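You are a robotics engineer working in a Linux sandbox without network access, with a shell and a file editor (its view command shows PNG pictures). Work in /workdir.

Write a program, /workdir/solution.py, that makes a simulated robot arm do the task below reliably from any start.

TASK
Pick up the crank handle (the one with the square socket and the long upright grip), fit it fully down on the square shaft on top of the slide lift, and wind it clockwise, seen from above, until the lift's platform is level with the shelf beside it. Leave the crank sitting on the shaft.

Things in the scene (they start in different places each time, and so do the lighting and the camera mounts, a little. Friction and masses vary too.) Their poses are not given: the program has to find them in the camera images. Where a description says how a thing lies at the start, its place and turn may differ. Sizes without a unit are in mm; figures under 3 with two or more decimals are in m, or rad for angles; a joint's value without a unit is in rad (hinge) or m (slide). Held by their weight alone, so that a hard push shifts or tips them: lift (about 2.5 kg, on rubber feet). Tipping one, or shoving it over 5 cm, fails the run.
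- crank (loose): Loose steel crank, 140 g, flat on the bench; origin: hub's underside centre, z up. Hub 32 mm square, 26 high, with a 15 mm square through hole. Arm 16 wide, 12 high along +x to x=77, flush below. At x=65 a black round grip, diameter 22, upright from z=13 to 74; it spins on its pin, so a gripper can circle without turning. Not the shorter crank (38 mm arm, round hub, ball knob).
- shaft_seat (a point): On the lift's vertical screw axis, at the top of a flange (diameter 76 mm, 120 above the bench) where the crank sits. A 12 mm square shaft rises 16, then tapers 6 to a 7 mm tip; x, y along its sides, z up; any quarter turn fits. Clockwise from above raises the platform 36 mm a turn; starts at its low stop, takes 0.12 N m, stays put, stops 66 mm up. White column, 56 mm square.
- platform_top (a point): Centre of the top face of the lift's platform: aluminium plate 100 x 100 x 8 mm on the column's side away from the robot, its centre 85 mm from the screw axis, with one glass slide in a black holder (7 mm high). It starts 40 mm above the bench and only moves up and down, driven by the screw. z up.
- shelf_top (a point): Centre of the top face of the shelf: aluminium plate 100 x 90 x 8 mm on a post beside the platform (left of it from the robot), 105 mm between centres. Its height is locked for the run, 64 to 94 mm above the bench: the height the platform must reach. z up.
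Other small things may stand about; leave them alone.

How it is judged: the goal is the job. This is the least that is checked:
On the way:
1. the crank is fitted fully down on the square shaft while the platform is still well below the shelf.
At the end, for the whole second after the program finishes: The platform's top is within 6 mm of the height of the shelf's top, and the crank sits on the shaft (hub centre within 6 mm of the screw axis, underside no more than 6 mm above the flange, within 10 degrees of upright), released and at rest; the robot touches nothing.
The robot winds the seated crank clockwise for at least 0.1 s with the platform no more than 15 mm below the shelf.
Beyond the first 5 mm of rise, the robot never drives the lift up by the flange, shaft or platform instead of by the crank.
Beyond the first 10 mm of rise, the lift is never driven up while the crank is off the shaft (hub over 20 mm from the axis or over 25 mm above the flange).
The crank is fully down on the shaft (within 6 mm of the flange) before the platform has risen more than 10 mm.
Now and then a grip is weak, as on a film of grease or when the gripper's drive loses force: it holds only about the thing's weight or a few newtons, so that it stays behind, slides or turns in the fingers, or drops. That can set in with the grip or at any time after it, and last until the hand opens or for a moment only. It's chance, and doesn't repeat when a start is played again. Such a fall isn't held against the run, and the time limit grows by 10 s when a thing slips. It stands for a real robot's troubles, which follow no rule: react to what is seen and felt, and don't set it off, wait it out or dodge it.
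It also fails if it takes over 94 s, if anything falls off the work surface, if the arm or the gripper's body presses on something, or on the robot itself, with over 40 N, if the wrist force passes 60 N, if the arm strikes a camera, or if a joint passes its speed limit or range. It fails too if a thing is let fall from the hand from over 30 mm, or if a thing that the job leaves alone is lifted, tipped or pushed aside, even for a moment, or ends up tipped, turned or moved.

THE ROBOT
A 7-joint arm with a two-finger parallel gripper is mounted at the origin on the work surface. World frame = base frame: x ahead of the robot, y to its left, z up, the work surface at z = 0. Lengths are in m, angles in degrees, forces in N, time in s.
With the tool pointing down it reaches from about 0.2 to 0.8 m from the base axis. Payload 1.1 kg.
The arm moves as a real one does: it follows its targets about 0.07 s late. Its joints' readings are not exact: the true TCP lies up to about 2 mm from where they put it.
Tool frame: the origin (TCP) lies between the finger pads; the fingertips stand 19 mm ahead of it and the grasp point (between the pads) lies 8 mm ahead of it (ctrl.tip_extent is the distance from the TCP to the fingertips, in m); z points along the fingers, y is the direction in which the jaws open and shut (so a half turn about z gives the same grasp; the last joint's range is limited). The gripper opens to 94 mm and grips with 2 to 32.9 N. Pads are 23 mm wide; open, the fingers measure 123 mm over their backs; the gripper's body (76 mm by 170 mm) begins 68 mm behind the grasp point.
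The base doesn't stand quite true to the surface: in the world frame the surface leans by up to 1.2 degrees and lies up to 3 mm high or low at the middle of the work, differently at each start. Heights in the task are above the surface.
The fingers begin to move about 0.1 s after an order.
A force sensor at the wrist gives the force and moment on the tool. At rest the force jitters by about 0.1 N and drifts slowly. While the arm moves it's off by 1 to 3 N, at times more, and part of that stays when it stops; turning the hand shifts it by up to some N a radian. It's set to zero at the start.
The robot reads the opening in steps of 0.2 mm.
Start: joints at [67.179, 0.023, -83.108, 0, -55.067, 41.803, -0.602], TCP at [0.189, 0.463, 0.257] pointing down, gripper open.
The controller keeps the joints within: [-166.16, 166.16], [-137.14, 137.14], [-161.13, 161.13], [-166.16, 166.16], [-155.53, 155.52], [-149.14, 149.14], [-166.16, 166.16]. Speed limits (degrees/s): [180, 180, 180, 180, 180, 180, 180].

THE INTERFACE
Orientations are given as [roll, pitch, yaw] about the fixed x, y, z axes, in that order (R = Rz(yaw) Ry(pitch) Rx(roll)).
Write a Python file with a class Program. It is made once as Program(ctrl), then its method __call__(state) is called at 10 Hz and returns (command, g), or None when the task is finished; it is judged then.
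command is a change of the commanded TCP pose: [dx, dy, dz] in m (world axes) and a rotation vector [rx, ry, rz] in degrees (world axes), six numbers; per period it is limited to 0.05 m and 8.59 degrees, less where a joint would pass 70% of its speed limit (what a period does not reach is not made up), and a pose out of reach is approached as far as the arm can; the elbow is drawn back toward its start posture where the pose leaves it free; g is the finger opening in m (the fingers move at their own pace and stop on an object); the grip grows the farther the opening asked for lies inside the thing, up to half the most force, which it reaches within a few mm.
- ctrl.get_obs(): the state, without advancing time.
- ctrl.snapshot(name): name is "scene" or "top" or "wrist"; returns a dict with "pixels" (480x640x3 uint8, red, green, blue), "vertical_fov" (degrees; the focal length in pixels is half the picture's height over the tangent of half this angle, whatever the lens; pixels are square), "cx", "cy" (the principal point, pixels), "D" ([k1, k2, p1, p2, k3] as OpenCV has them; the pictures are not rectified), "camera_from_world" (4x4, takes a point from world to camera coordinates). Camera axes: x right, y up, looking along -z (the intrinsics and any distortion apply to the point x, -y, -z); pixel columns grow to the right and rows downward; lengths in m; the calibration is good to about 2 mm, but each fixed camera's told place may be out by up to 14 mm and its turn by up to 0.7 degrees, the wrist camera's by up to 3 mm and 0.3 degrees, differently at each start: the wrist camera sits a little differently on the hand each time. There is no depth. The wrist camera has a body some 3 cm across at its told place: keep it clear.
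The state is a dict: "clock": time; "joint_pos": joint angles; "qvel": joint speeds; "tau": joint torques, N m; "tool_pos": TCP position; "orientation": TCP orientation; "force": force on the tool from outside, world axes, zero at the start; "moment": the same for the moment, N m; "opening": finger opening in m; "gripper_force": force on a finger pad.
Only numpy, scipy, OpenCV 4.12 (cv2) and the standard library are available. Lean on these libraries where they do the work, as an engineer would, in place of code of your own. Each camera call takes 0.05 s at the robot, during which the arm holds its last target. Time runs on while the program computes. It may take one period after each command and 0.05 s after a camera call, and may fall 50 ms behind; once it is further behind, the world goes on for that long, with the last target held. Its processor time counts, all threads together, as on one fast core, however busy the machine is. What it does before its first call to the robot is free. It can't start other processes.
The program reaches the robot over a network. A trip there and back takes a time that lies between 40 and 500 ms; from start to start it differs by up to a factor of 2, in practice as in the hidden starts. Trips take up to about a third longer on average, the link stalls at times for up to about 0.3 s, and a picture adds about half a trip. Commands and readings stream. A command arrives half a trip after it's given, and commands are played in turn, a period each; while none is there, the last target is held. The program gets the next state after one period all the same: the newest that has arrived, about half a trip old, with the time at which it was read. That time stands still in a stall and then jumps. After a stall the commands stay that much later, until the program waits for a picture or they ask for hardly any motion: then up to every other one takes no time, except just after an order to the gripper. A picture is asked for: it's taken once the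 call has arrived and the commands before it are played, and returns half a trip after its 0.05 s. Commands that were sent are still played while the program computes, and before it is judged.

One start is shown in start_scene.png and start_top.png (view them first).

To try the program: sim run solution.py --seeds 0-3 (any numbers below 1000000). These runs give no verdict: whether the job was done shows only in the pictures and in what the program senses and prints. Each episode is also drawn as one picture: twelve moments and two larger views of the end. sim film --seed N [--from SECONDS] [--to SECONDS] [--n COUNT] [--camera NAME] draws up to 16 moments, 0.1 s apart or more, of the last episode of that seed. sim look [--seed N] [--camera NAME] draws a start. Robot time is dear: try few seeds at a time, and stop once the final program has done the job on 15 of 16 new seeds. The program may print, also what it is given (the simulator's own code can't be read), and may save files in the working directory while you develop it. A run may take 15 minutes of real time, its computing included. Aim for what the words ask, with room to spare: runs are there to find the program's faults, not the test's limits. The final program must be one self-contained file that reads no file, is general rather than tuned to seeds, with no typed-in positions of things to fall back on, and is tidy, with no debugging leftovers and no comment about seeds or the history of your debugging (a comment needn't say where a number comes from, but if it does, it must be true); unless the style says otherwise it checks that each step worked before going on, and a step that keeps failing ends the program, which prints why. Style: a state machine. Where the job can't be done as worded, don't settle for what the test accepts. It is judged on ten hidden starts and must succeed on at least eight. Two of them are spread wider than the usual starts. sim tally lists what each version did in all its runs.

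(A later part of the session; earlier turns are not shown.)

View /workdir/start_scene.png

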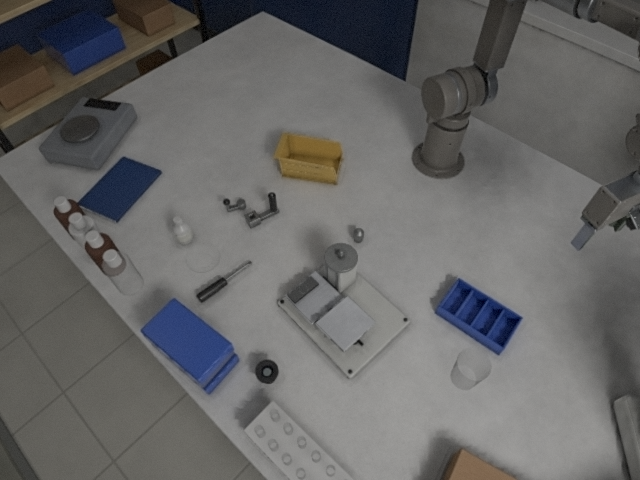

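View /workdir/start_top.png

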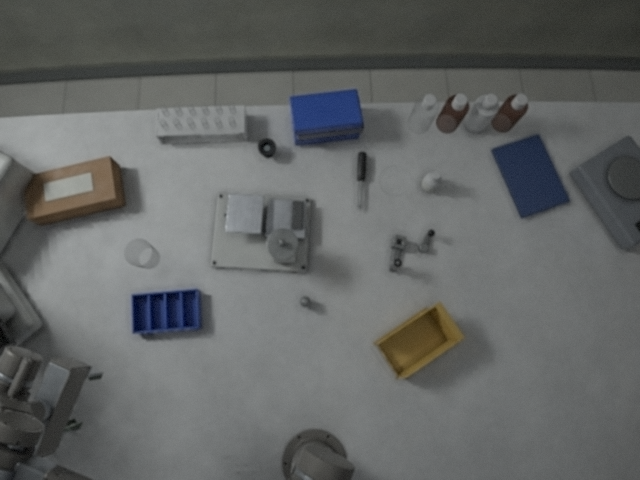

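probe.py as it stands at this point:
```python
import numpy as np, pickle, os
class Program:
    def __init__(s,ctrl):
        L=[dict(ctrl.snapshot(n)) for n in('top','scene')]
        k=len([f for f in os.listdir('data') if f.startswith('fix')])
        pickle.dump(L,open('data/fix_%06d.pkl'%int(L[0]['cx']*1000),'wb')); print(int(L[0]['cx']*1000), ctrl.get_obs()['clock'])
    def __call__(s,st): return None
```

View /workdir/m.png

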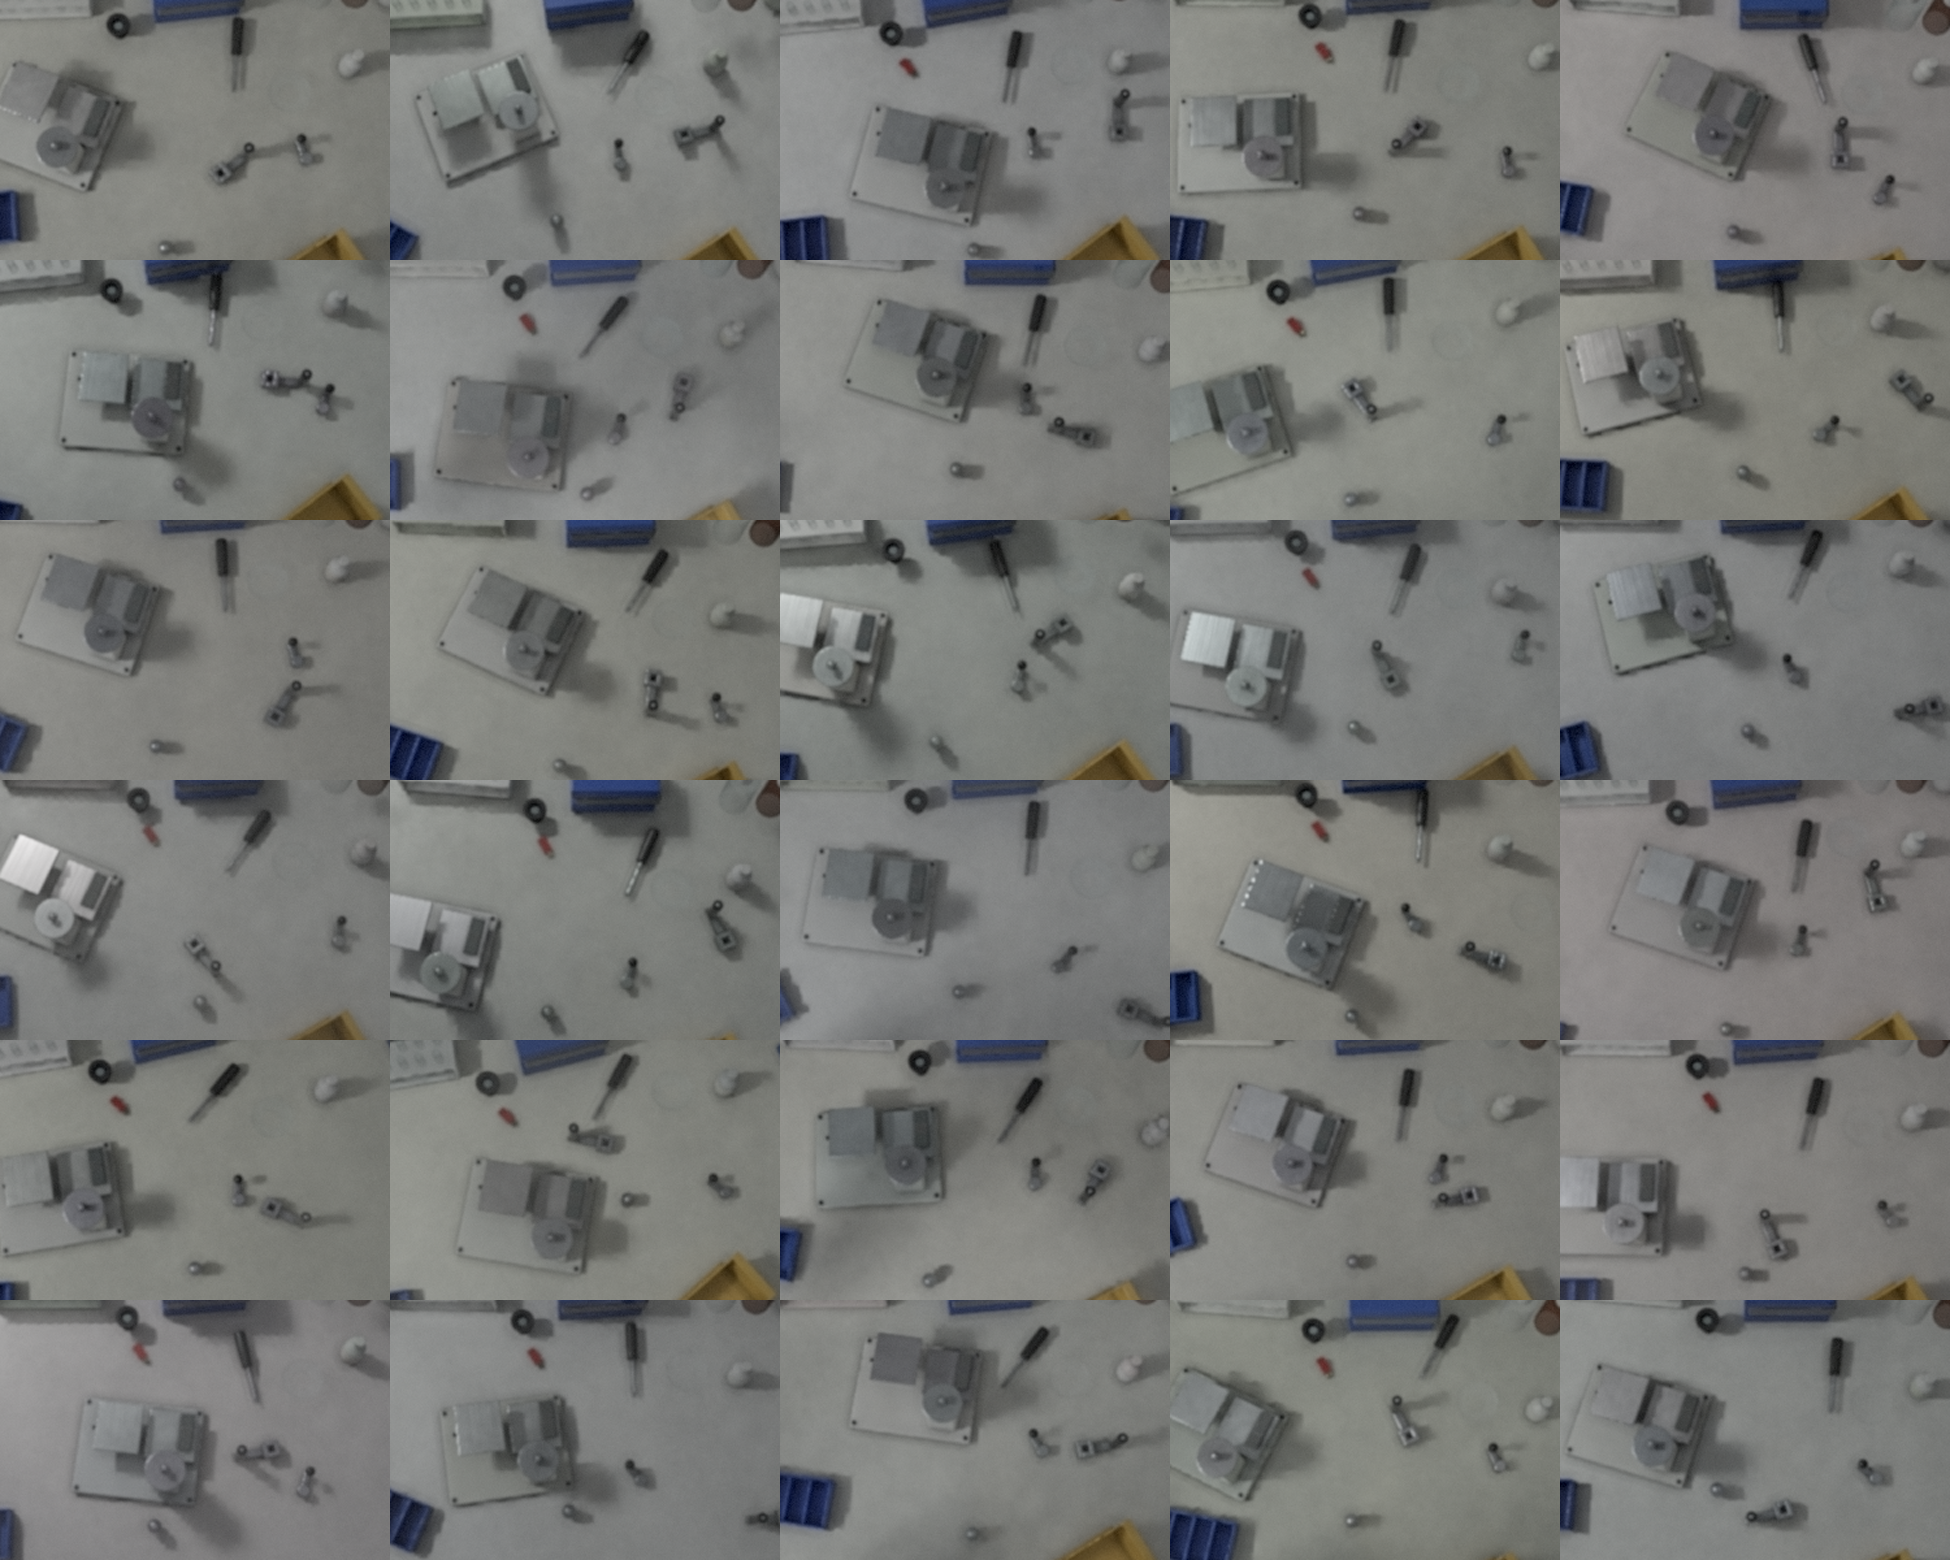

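```bash
cd /workdir; cat > probe.py <<'E'
import numpy as np, pickle, time
from scipy.spatial.transform import Rotation as Ro
np.set_printoptions(precision=4,suppress=True,linewidth=150)
def back(d,u,v,z):
    W=np.linalg.inv(d['camera_from_world']); f=240/np.tan(np.radians(d['vertical_fov']/2))
    r=W[:3,:3]@[(u-d['cx'])/f,-(v-d['cy'])/f,-1]; return W[:3,3]+r*(z-W[2,3])/r[2]
def down(psi): return Ro.from_euler('xyz',[180,0,psi+180],degrees=True)
class Program:
    def __init__(s,ctrl):
        s.c=ctrl; s.g=s.run(); s.st=ctrl.get_obs()
        s.p=np.array(s.st['tool_pos']); s.R=Ro.from_euler('xyz',s.st['orientation'],degrees=True); s.log=[]
    def __call__(s,st):
        s.st=st
        return next(s.g,None)
    def snap(s,n):
        d=dict(s.c.snapshot(n)); d['st']=s.c.get_obs(); d['name']=n; s.log.append(d)
        print(n,d['st']['clock'],d['st']['tool_pos'],s.p,d['st']['joint_pos']); return d
    def go(s,p,R,n,g=.094):
        dp=(np.array(p)-s.p); dr=(R*s.R.inv()).as_rotvec(degrees=True)
        u=np.diff(0.5-0.5*np.cos(np.linspace(0,np.pi,n+1)))
        for k in u: yield np.r_[dp*k,dr*k],g
        s.p=np.array(p);s.R=R
        for k in range(3): yield np.zeros(6),g
    def run(s):
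        d=s.snap('top'); L=back(d,268,215,.12); C=back(d,395,236,.02); print(L,C)
        e=lambda a:np.array([np.cos(np.radians(a)),np.sin(np.radians(a)),0])
        yield from s.go(L+.02*e(22)+.05*e(112)+[0,0,.10],down(22),22); s.snap('wrist')
        yield from s.go(L-.05*e(22)+[0,0,.06],down(22),8); s.snap('wrist')
        yield from s.go(L+.05*e(22)+[0,0,.09],down(112),18); s.snap('wrist')
        yield from s.go(L+[0,0,.06],down(-68),34); s.snap('wrist')
        yield from s.go(C+[0,0,.16],down(-68),12); s.snap('wrist')
        yield from s.go(C-.03*e(-68)+[0,0,.09],down(-68),8,.05); s.snap('wrist')
        pickle.dump(s.log,open('data/probe2.pkl','wb'))
E
sim run probe.py --seeds 1;  python3 -c "
import cv2,numpy as np,pickle
L=pickle.load(open('data/probe2.pkl','rb'))
im=[cv2.resize(d['pixels'][:360,:,::-1],None,fx=1.5,fy=1.5,interpolation=cv2.INTER_CUBIC) for d in L[1:]]
cv2.imwrite('m.png',np.vstack([np.hstack(im[i:i+2]) for i in (0,2,4)]))"
```

View /workdir/m.png

```text
seed 1: ran (16.12 s)
  peaks (forces smoothed over 0.04 s; joint_speed as a share of its limit): {'wrist_N': 1.9, 'joint_speed': 0.46}
  printed:
    top 0.2583 [0.1889 0.4625 0.2567] [0.1889 0.4625 0.2567] [ 67.1794   0.0558 -83.1683   0.0056 -55.0793  41.8033  -0.6015]
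    [0.5966 0.1003 0.12  ] [ 0.5536 -0.2214  0.02  ]
    wrist 3.2 [0.5966 0.1541 0.2215] [0.5964 0.1541 0.22  ] [ 13.989   19.0823 -67.4651   0.0045 -47.0635  46.2312  -7.9798]
    wrist 4.725 [0.5508 0.0816 0.1806] [0.5503 0.0815 0.18  ] [  7.884   10.4916 -81.7649   0.0044 -49.2075  38.4385 -14.0862]
    wrist 7.225 [0.6429 0.119  0.2108] [0.643 0.119 0.21 ] [   9.974    25.753   -60.8232    0.0948  -44.5504   48.9162 -102.0026]
    wrist 11.325 [0.597  0.1011 0.1809] [0.5966 0.1003 0.18  ] [  9.1429  18.3046 -73.0831  -0.0499 -46.5218  42.0538  77.1405]
    wrist 13.2167 [ 0.553  -0.2222  0.1808] [ 0.5536 -0.2214  0.18  ] [-22.316   16.7714 -74.8288  -0.127  -47.1169  41.2289  45.7995]
    wrist 14.7083 [ 0.5425 -0.1931  0.1107] [ 0.5424 -0.1935  0.11  ] [-20.0393  16.3566 -83.7146  -0.1259 -45.4721  34.3939  47.9488]
seed 1 drawn, picture: /workdir/pics/film_16_1.png
1 run
```

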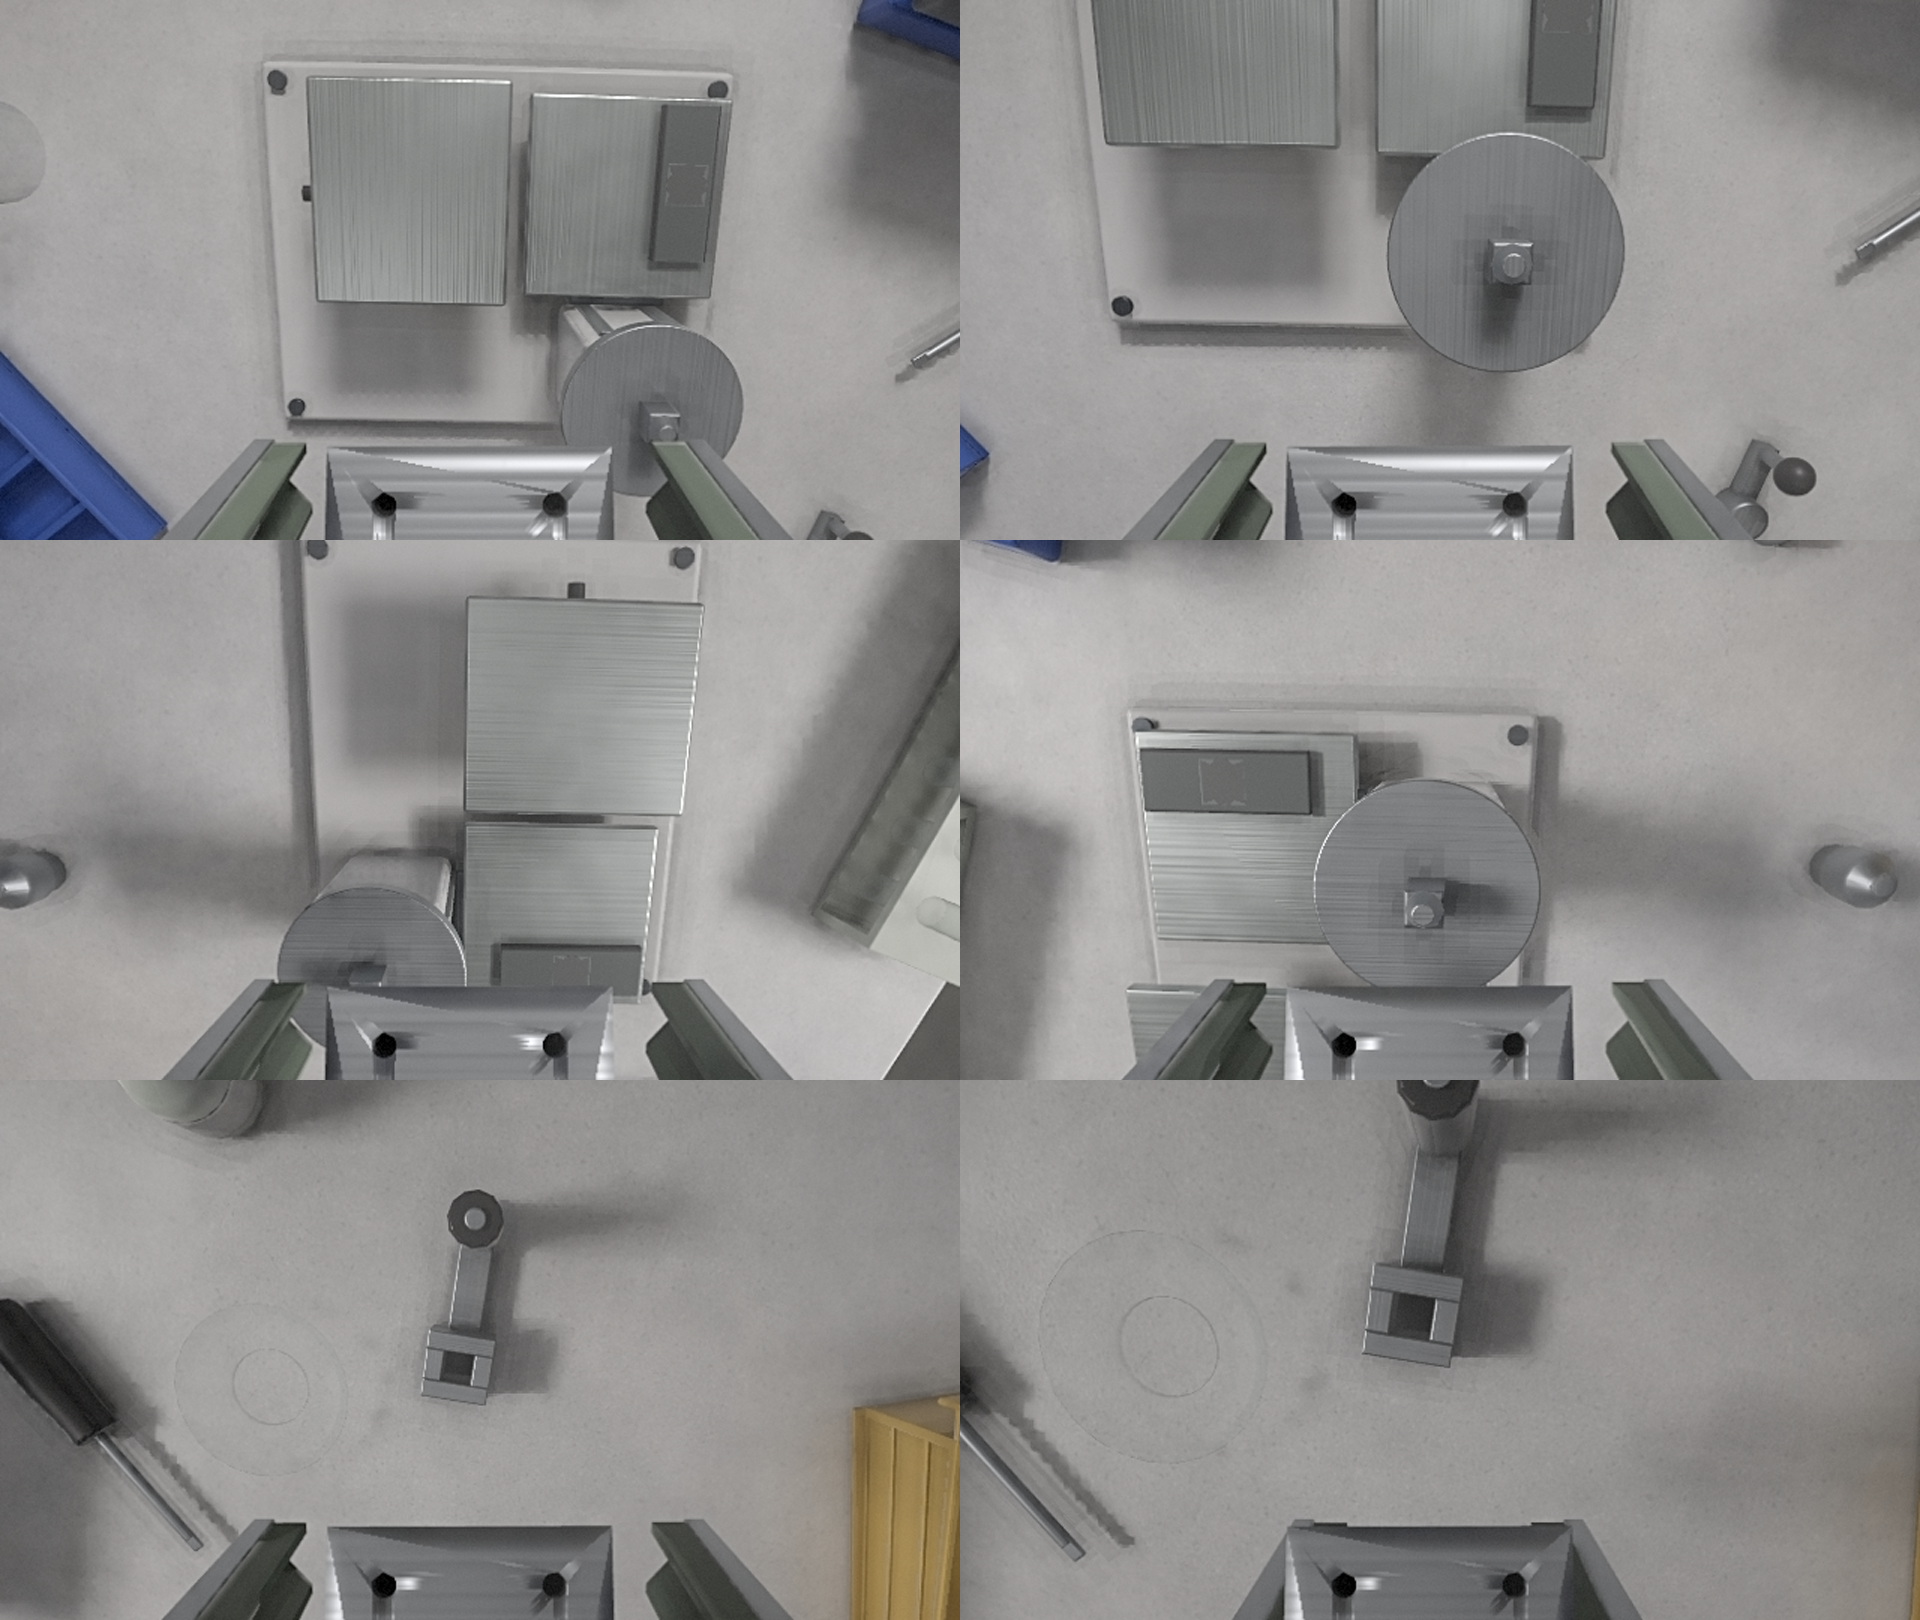

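```bash
cd /workdir; cat > vis.py <<'E'
import cv2
import numpy as np
from scipy.optimize import least_squares
from scipy.spatial.transform import Rotation

cv2.setNumThreads(1)
MM = 1e-3


# ---------------------------------------------------------------- geometry

def pose(xyz=(0, 0, 0), yaw=0.0, lean=(0, 0)):
    """4x4 pose: turned by yaw about z, then leant about the outer x and y axes (rad)."""
    c, s = np.cos(yaw), np.sin(yaw)
    T = np.eye(4)
    T[:3, :3] = cv2.Rodrigues(np.array([lean[0], lean[1], 0.0]))[0] @ [[c, -s, 0], [s, c, 0], [0, 0, 1]]
    T[:3, 3] = xyz
    return T


def apply(T, points):
    return np.asarray(points) @ T[:3, :3].T + T[:3, 3]


def wrap(angle, period=2 * np.pi):
    return (angle + period / 2) % period - period / 2


class Part:
    """A rigid body made of boxes and upright cylinders (given in mm), sampled along its edges."""

    def __init__(self, step):
        self.step = step
        self.points, self.tangents = np.zeros((0, 3)), np.zeros((0, 3))
        self.boxes, self.cylinders = [], []

    def _add(self, points, tangents):
        self.points = np.vstack([self.points, points * MM])
        self.tangents = np.vstack([self.tangents, np.broadcast_to(tangents, points.shape)])
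        return self

    def line(self, a, b):
        a, b = np.array(a, float), np.array(b, float)
        length = np.linalg.norm(b - a)
        n = max(2, round(length / self.step))
        return self._add(a + np.outer((np.arange(n) + 1) / (n + 1), b - a), (b - a) / length)

    def rectangle(self, x, y, z):
        corners = [(x[0], y[0], z), (x[1], y[0], z), (x[1], y[1], z), (x[0], y[1], z)]
        for i in range(4):
            self.line(corners[i - 1], corners[i])
        return self

    def circle(self, x, y, z, r):
        a = np.linspace(0, 2 * np.pi, max(8, round(2 * np.pi * r / self.step)), endpoint=False)
        return self._add(np.c_[x + r * np.cos(a), y + r * np.sin(a), z + 0 * a],
                         np.c_[-np.sin(a), np.cos(a), 0 * a])

    def box(self, x, y, z):
        """A solid that hides what lies behind it."""
        self.boxes.append(np.array([x, y, z], float).T * MM)
        return self

    def cylinder(self, x, y, z, r):
        self.cylinders.append(np.array([x, y, z[0], z[1], r]) * MM)
        return self

    def hides(self, eye, points):
        """Which points (in the part's frame) cannot be seen from the eye."""
        skin = 0.4 * MM
        ray = points - eye + 1e-12
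        hidden = np.zeros(len(points), bool)
        for low, high in self.boxes:
            a, b = (low + skin - eye) / ray, (high - skin - eye) / ray
            enter, leave = np.minimum(a, b).max(1), np.maximum(a, b).min(1)
            hidden |= (enter < leave) & (enter < 1)
        for x, y, z0, z1, r in self.cylinders:
            offset = eye[:2] - (x, y)
            square = (ray[:, :2] ** 2).sum(1)
            middle = -(ray[:, :2] @ offset) / square
            half = np.sqrt(np.maximum(middle ** 2 - (offset @ offset - (r - skin) ** 2) / square, 0))
            a, b = (z0 + skin - eye[2]) / ray[:, 2], (z1 - skin - eye[2]) / ray[:, 2]
            enter = np.maximum(middle - half, np.minimum(a, b))
            leave = np.minimum(middle + half, np.maximum(a, b))
            hidden |= (enter < leave) & (enter < 1)
        return hidden


def visible_edges(scene, eye):
    """For a list of (part, pose): all edge points, their tangents, and which of them the eye sees."""
    points = np.vstack([apply(T, part.points) for part, T in scene])
    tangents = np.vstack([part.tangents @ T[:3, :3].T for part, T in scene])
    seen = np.ones(len(points), bool)
    for part, T in scene:
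        inverse = np.linalg.inv(T)
        seen &= ~part.hides(apply(inverse, eye), apply(inverse, points))
    return points, tangents, seen


class View:
    """An undistorted picture with its pinhole camera (x right, y down, z ahead)."""

    def __init__(self, shot, rows=480):
        f = 240 / np.tan(np.radians(shot["vertical_fov"]) / 2)
        self.K = np.array([[f, 0, shot["cx"]], [0, f, shot["cy"]], [0, 0, 1]])
        self.told = np.diag([1.0, -1, -1, 1]) @ np.array(shot["camera_from_world"])
        grey = cv2.cvtColor(np.asarray(shot["pixels"]), cv2.COLOR_RGB2GRAY)
        maps = cv2.initUndistortRectifyMap(self.K, np.array(shot["D"], float), None, self.K, (640, 480), cv2.CV_32FC1)
        self.image = cv2.remap(np.log(grey.astype(np.float32) + 20), *maps, cv2.INTER_LINEAR,
                               borderMode=cv2.BORDER_REPLICATE)
        self.rows = rows
        self.correct(np.zeros(6))

    def correct(self, error):
        """Apply the mount's error: a shift and a rotation vector in the camera's frame."""
        E = np.eye(4)
        E[:3, :3], E[:3, 3] = cv2.Rodrigues(np.array(error[3:]))[0], error[:3]
        T = E @ self.told
        self.P = self.K @ T[:3]
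        self.eye = -T[:3, :3].T @ T[:3, 3]

    def project(self, points):
        q = points @ self.P[:, :3].T + self.P[:, 3]
        return q[:, :2] / q[:, 2:]

    def sample(self, pixels):
        pixels = pixels.astype(np.float32)
        return cv2.remap(self.image, pixels[..., 0], pixels[..., 1], cv2.INTER_LINEAR, borderMode=cv2.BORDER_REPLICATE)

    def edges(self, scene):
        """Index, pixel and image normal of the scene's edge points that show in the picture."""
        points, tangents, seen = visible_edges(scene, self.eye)
        pixels = self.project(points)
        along = self.project(points + MM * tangents) - pixels
        normals = along[:, ::-1] * (1, -1) / (np.linalg.norm(along, axis=1, keepdims=True) + 1e-9)
        seen &= (pixels > 4).all(1) & (pixels < (636, self.rows - 4)).all(1)
        return np.flatnonzero(seen), pixels[seen], normals[seen]

    def contrast(self, pixels, normals, reach):
        """Offsets along the normals (half-pixel steps) and the edge strength found at each."""
        offsets = np.arange(-reach - 1, reach + 1.1, 0.5)
        line = pixels[:, None] + offsets[:, None] * normals[:, None]
        along = normals[:, None, ::-1] * (1, -1)
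        profile = sum(self.sample(line + k * along) for k in (-2, -1, 0, 1, 2)) / 5
        return offsets[2:-2], np.abs(profile[:, 3:-1] - profile[:, 1:-3])

    def plane(self, z, corner, cell, shape):
        """The picture as it would lie on the level plane z: columns along x, rows along y."""
        H = self.P @ np.array([[cell, 0, corner[0]], [0, cell, corner[1]], [0, 0, z], [0, 0, 1]])
        return cv2.warpPerspective(self.image[:self.rows], H, shape, flags=cv2.INTER_LINEAR | cv2.WARP_INVERSE_MAP,
                                   borderValue=np.nan)


# ---------------------------------------------------------------- matching

def search(view, scene, centre, half, cell, yaws, count=1):
    """Slide and turn a scene over the level plane through centre, matching its level edges to the picture.

    Returns the best (score, x, y, yaw), up to count of them, well apart.
    """
    bins = 12
    pad = int(max(np.linalg.norm(apply(T, part.points)[:, :2], axis=1).max(initial=0) for part, T in scene) / cell) + 2
    nx, ny = (int(2 * h / cell) + 1 for h in half)
    corner = np.array(centre[:2]) - half
    responses = {}

    def response(level):
        if level not in responses:
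            image = view.plane(centre[2] + level * 2 * MM, corner - pad * cell, cell, (nx + 2 * pad, ny + 2 * pad))
            gx, gy = (np.nan_to_num(cv2.Sobel(image, cv2.CV_32F, *d, scale=1 / 8)) for d in ((1, 0), (0, 1)))
            power = gx * gx + gy * gy + 0.025 ** 2
            c, s = (cv2.GaussianBlur(m / power, (0, 0), 0.7) for m in (gx * gx - gy * gy, 2 * gx * gy))
            responses[level] = [cv2.addWeighted(c, np.cos(a), s, np.sin(a), 0)
                                for a in 2 * np.pi * np.arange(bins) / bins]
        return responses[level]

    best, best_yaw = np.full((ny, nx), -1, np.float32), np.zeros((ny, nx), np.float32)
    for yaw in yaws:
        points, tangents, seen = visible_edges([(part, pose(yaw=yaw) @ T) for part, T in scene], view.eye - centre)
        seen &= np.abs(tangents[:, 2]) < 0.3
        cells = np.rint(points[seen] / (cell, cell, 2 * MM)).astype(int) + (pad, pad, 0)
        turns = np.rint(np.arctan2(tangents[seen, 0], -tangents[seen, 1]) * bins / np.pi).astype(int) % bins
        total = np.zeros((ny, nx), np.float32)
        for (i, j, level), turn in zip(cells.tolist(), turns.tolist()):
            total += response(level)[turn][j:j + ny, i:i + nx]
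        total /= len(turns)
        best_yaw[total > best] = yaw
        np.maximum(best, total, out=best)
    found = []
    for _ in range(count):
        _, score, _, (i, j) = cv2.minMaxLoc(best)
        found.append((score, corner[0] + i * cell, corner[1] + j * cell, float(best_yaw[j, i])))
        cv2.circle(best, (i, j), int(0.04 / cell), -1, -1)
    return found


def support(views, scene, part=None):
    """How well the scene's edges (or one part's) coincide with edges in the pictures, 0 to 1."""
    owner = np.concatenate([np.full(len(p.points), part is None or p is part) for p, _ in scene])
    marks = []
    for view in views:
        index, pixels, normals = view.edges(scene)
        keep = owner[index]
        if keep.any():
            power = view.contrast(pixels[keep], normals[keep], 1)[1].max(1) ** 2
            marks.append(power / (power + 0.05 ** 2))
    return float(np.concatenate(marks).mean()) if marks else 0.0


def fit(views, build, values, spread, reaches=(6, 4, 2, 2)):
    """Refine the named values so that the edges of build(values) lie on edges in the pictures.

    Only the values named in spread move; spread is how far each is expected to be from where it starts.
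    """
    names = list(spread)
    sigma = np.concatenate([np.atleast_1d(spread[name]) for name in names])
    cuts = np.cumsum([np.size(spread[name]) for name in names])[:-1]

    def unpack(x):
        moved = dict(values)
        for name, change in zip(names, np.split(x * sigma, cuts)):
            moved[name] = values[name] + (change if np.ndim(values[name]) else change[0])
        for view in views:
            view.correct(moved["mount"])
        return moved

    def residuals(x):
        points = np.vstack([apply(T, part.points) for part, T in build(unpack(x))])
        return np.concatenate([weight * ((view.project(points[index]) - target) * normals).sum(1)
                               for view, index, target, normals, weight in matches] + [x])

    x = np.zeros(len(sigma))
    for reach in reaches:
        scene, matches = build(unpack(x)), []
        for view in views:
            index, pixels, normals = view.edges(scene)
            if len(index):
                offsets, strength = view.contrast(pixels, normals, reach)
                peak = (strength * np.exp(-0.5 * (offsets / reach) ** 2)).argmax(1)
                close = strength ** 2 * (np.abs(offsets - offsets[peak, None]) <= 1.5) + 1e-12
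                target = pixels + normals * (close @ offsets / close.sum(1))[:, None]
                weight = np.minimum(strength[np.arange(len(peak)), peak] / 0.08, 1)
                matches.append((view, index, target, normals, weight))
        x = least_squares(residuals, x, loss="soft_l1", f_scale=0.5, max_nfev=6).x
    return unpack(x)
E
cat > t1.py <<'E'
from vis import *
import pickle,time
np.set_printoptions(precision=4,suppress=True,linewidth=150)
L=pickle.load(open('data/probe2.pkl','rb'))
V=[View(d,290) for d in L[1:5]]
FL=Part(5).circle(0,0,0,38).cylinder(0,0,(-6,0),38).box((-28,28),(-28,28),(-120,-6))
PL=Part(8).rectangle((-50,50),(-50,50),0).box((-50,50),(-50,50),(-8,0))
SH=Part(8).rectangle((-50,50),(-45,45),0).box((-50,50),(-45,45),(-8,0))
def build(v):
    T=pose(v['seat'],v['yaw'],v['lean'])
    return [(FL,T),(PL,T@pose((.085,0,v['pl']-.12))),(SH,T@pose((.085,.105,v['sh']-.12)))]
v=dict(seat=np.array([.5966,.1003,.12]),yaw=np.radians(22),lean=np.zeros(2),pl=.04,sh=.079,mount=np.zeros(6))
t=time.time();r=search(V[0],build(dict(v,seat=np.zeros(3),yaw=0))[:2],v['seat'],np.array([.04,.04]),.0015,v['yaw']+np.radians(np.arange(-10,11,2)));print(r,time.time()-t)
v['seat'][:2]=r[0][1:3];v['yaw']=r[0][3]
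hs=np.arange(.06,.1,.001);sc=[support(V[:1],build(dict(v,sh=h)),SH) for h in hs];print(np.array(sc));v['sh']=hs[np.argmax(sc)]
t=time.time()
v=fit(V,build,v,dict(seat=[.005]*3,yaw=.05,lean=[.01]*2,sh=.005,mount=[.002]*3+[.003]*3),(10,6,4,2,2));print(v,time.time()-t,[support(V,build(v),p) for p in(FL,PL,SH)])
def draw(view,scene,k=1.5):
    im=cv2.cvtColor(np.clip(np.exp(view.image[:300])-20,0,255).astype('u1'),cv2.COLOR_GRAY2BGR);im=cv2.resize(im,None,fx=k,fy=k,interpolation=cv2.INTER_CUBIC)
    for p in view.edges(scene)[1]: cv2.circle(im,tuple(np.rint(((p+.5)*k-.5)*16).astype(int)),16,(0,0,255),-1,cv2.LINE_AA,4)
    return im
im=[draw(w,build(v)) for w in V]
T=pose(v['seat'],v['yaw'],v['lean'])
def rect(view,z):
    g=np.mgrid[180:-70:-.5,220:-100:-.5]*MM
    P=apply(T,np.c_[g[0].ravel(),g[1].ravel(),np.full(g[0].size,z-.12)])
    return np.exp(view.sample(view.project(P).reshape(*g[0].shape,2)))-20
R=np.hstack([cv2.merge([rect(V[0],z),rect(V[2],z),rect(V[3],z)]) for z in (.012,.016,.047)]).astype('u1')
cv2.imwrite('m.png',np.vstack([np.hstack(im[:2]),np.hstack(im[2:]),R]))
def tri(obs):
    A=[]
    for w,(u,vv) in obs: A+=[u*w.P[2]-w.P[0],vv*w.P[2]-w.P[1]]
    X=np.linalg.svd(np.array(A))[2][-1];return apply(np.linalg.inv(T),X[:3]/X[3])*1000+[0,0,120]
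E
python3 t1.py
```

View /workdir/m.png

```text
[(0.47094401717185974, np.float64(0.6091), np.float64(0.0828), 0.3839724361896515)] 0.01780080795288086
[0.7778 0.7959 0.8165 0.8228 0.8167 0.8096 0.8067 0.7857 0.7347 0.6921 0.6726 0.64   0.6019 0.5556 0.5359 0.5206 0.5016 0.4929 0.4831 0.49   0.4879
 0.4792 0.462  0.439  0.4445 0.4192 0.3987 0.3732 0.3753 0.364  0.3505 0.3315 0.3269 0.3273 0.3255 0.3253 0.3402 0.3471 0.3551 0.3423 0.3445]
{'seat': array([0.6101, 0.0829, 0.1186]), 'yaw': np.float64(0.36037613235088656), 'lean': array([-0.0015,  0.0252]), 'pl': 0.04, 'sh': np.float64(0.07047176185776836), 'mount': array([-0.0002,  0.001 ,  0.0005,  0.0032, -0.0024,  0.0025])} 0.22333407402038574 [0.8894473314285278, 0.8879622220993042, 0.8720191717147827]
```

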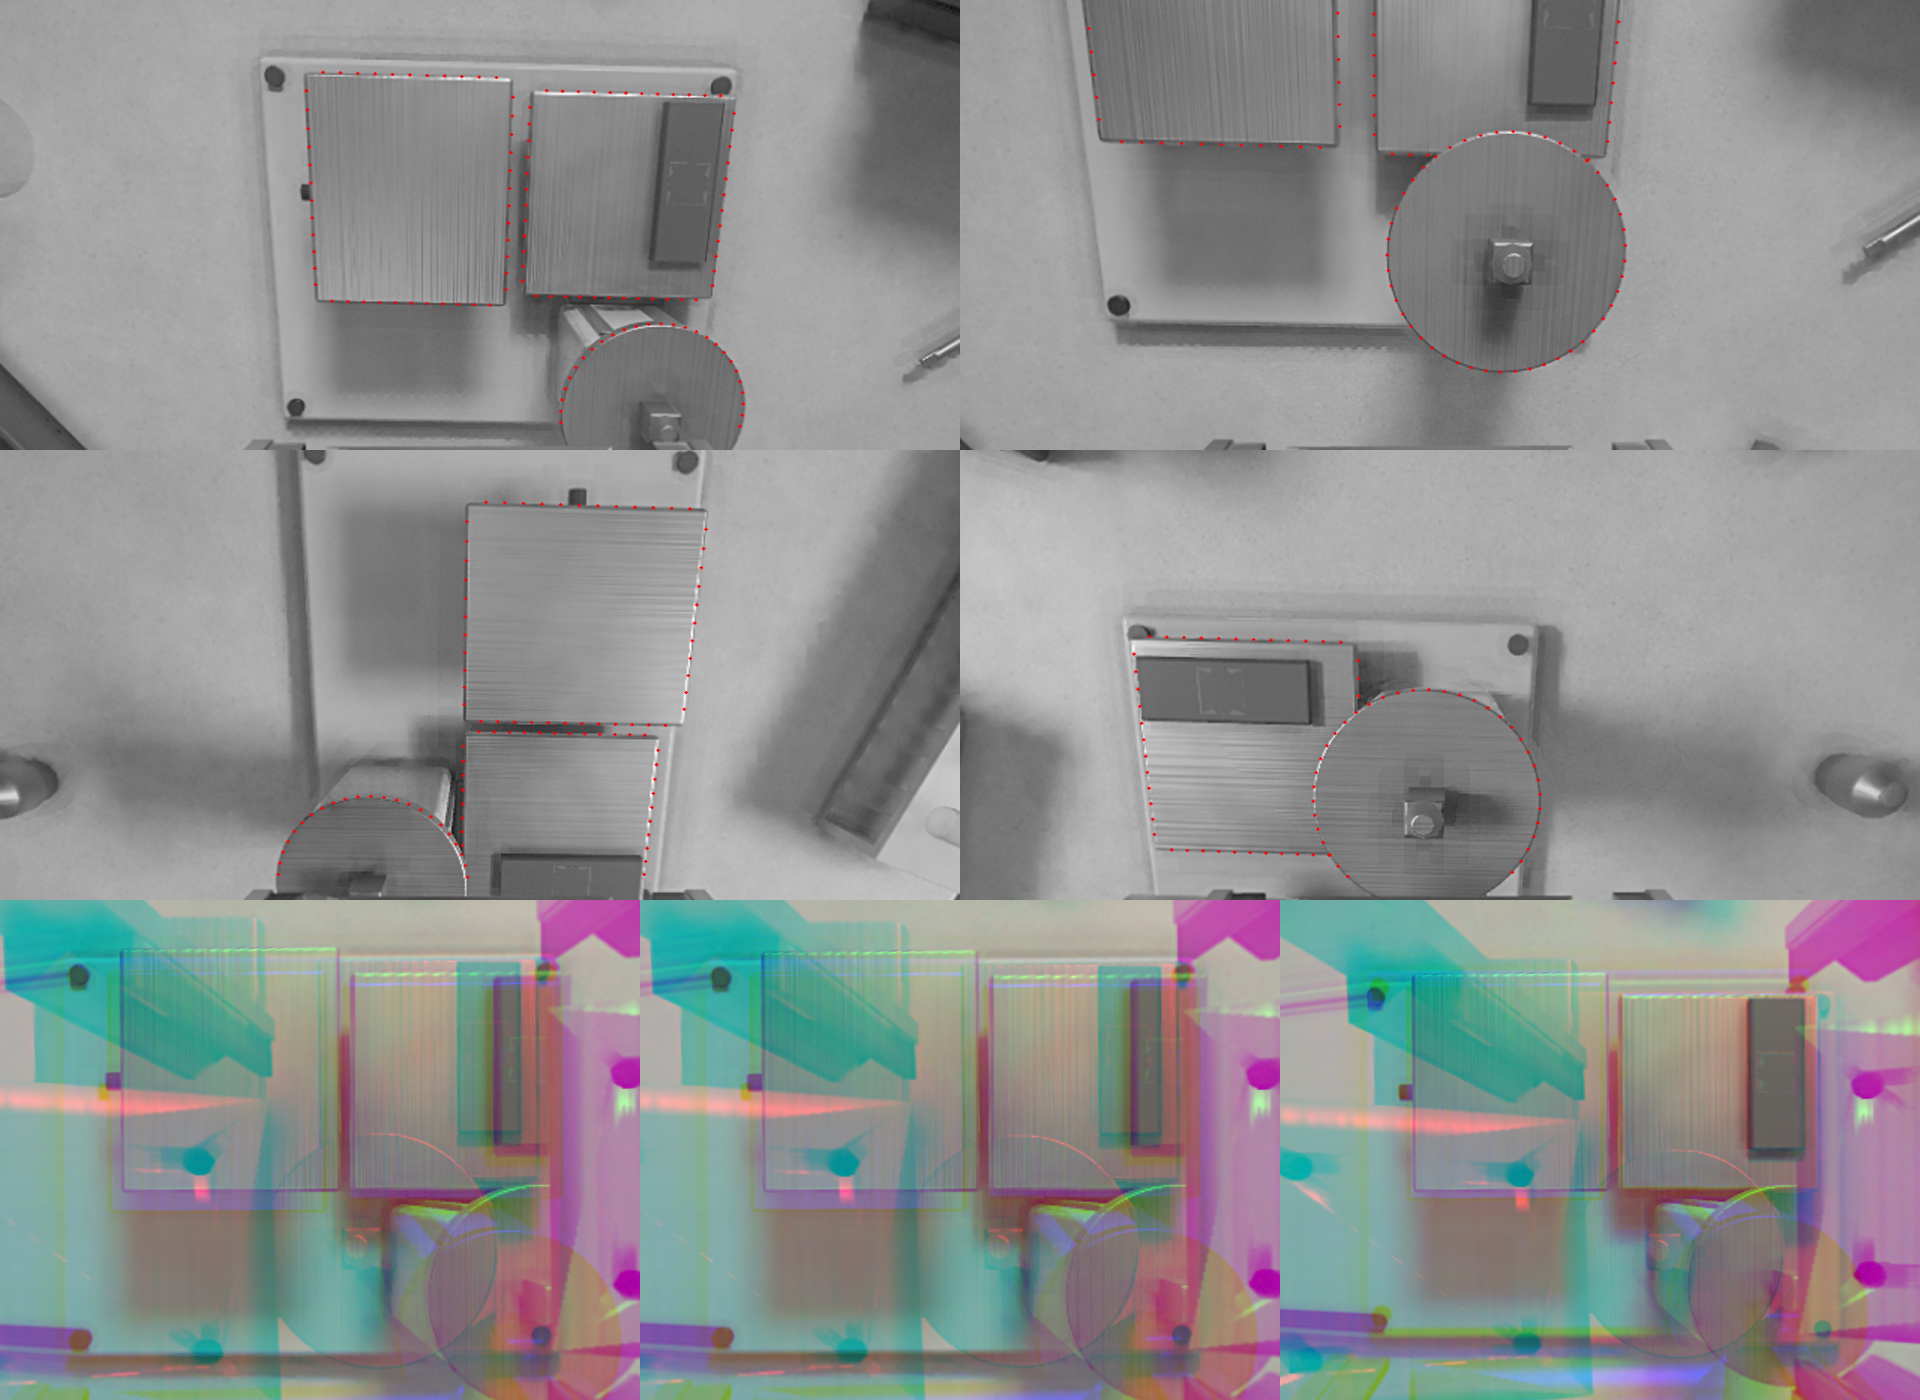

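```bash
cd /workdir; cat >> t1.py <<'E'
q=lambda x,y:((x+.5)/1.5-.5,(y+.5)/1.5-.5)
print('screw FL',tri([(V[0],q(274,76)),(V[2],q(687,461-450))]))
print('screw NL',tri([(V[0],q(295,407)),(V[1],q(1118-960,305)),(V[2],q(315,454-450))]))
print('screw FR',tri([(V[0],q(721,86)),(V[3],q(1138-960,632-450))]))
print('holder',tri([(V[0],q(651,261)),(V[1],q(1528-960,104)),(V[3],q(1311-960,723-450)),(V[2],q(501,854-450))]))
print('holder',tri([(V[0],q(702,262)),(V[1],q(1594-960,105)),(V[3],q(1311-960,660-450))]))
print('holder',tri([(V[0],q(664,101)),(V[3],q(1144-960,719-450)),(V[2],q(642,856-450))]))
print('base',tri([(V[0],q(261,58)),(V[2],q(708,445-450))]),tri([(V[0],q(737,69)),(V[3],q(1124-960,617-450))]),tri([(V[0],q(285,419)),(V[1],q(1106-960,320))]))
def build2(v):
    T=pose(v['seat'],v['yaw'],v['lean']);d=v['d']*1000
    FL=Part(5).circle(0,0,0,38-d[0]).cylinder(0,0,(-6,0),37).box((-28,28),(-28,28),(-120,-6))
    PL=Part(7.8).rectangle((-50+d[1],50-d[1]),(-50+d[1],50-d[1]),0)
    SH=Part(7.8).rectangle((-50+d[2],50-d[2]),(-45+d[3],45-d[3]),0).box((-50,50),(-45,45),(-8,0))
    return [(FL,T),(PL,T@pose((.085,0,v['pl']-.12))),(SH,T@pose((.085,.105,v['sh']-.12)))]
Part.line=lambda s,a,b:s._add(np.array(a)+np.outer((np.arange(13)+1)/14,np.subtract(b,a)),np.subtract(b,a)/np.linalg.norm(np.subtract(b,a)))
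def circ(s,x,y,z,r):
    a=np.linspace(0,2*np.pi,48,endpoint=False);return s._add(np.c_[x+r*np.cos(a),y+r*np.sin(a),z+0*a],np.c_[-np.sin(a),np.cos(a),0*a])
Part.circle=circ
v['d']=np.zeros(4);v['lean']*=0;v['mount']*=0
v=fit(V,build2,v,dict(seat=[.005]*3,yaw=.05,lean=[.02]*2,sh=.005,pl=.005,d=[.002]*4,mount=[.002]*3+[.003]*3),(10,6,4,3,3,2,2));print(v)
im=[draw(w,build2(v),4)[a:a+600,b:b+950] for w,a,b in zip(V,(100,100,600,400),(1100,900,900,400))]
cv2.imwrite('m.png',np.vstack([np.hstack(im[:2]),np.hstack(im[2:])]))
E
python3 t1.py | tail -8
```

View /workdir/m.png

```text
screw FL [141.3427 180.09    16.4178]
screw NL [-37.2213 177.0381  20.8107]
screw FR [143.3015 -50.9296  17.0747]
holder [ 55.5343 -14.5293  45.6914]
holder [ 55.4498 -41.9237  44.0803]
holder [131.0287 -14.0413  45.234 ]
base [149.2516 185.8375  19.6655] [151.2998 -58.252   14.7884] [-45.9651 185.2958  17.7773]
{'seat': array([0.6098, 0.0827, 0.1201]), 'yaw': np.float64(0.3647510122749826), 'lean': array([-0.006 ,  0.0214]), 'pl': np.float64(0.04136268203593363), 'sh': np.float64(0.07405269748366212), 'mount': array([-0.001 , -0.0003, -0.0002, -0.0015,  0.0001,  0.0033]), 'd': array([0.0004, 0.0015, 0.0015, 0.0011])}
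```

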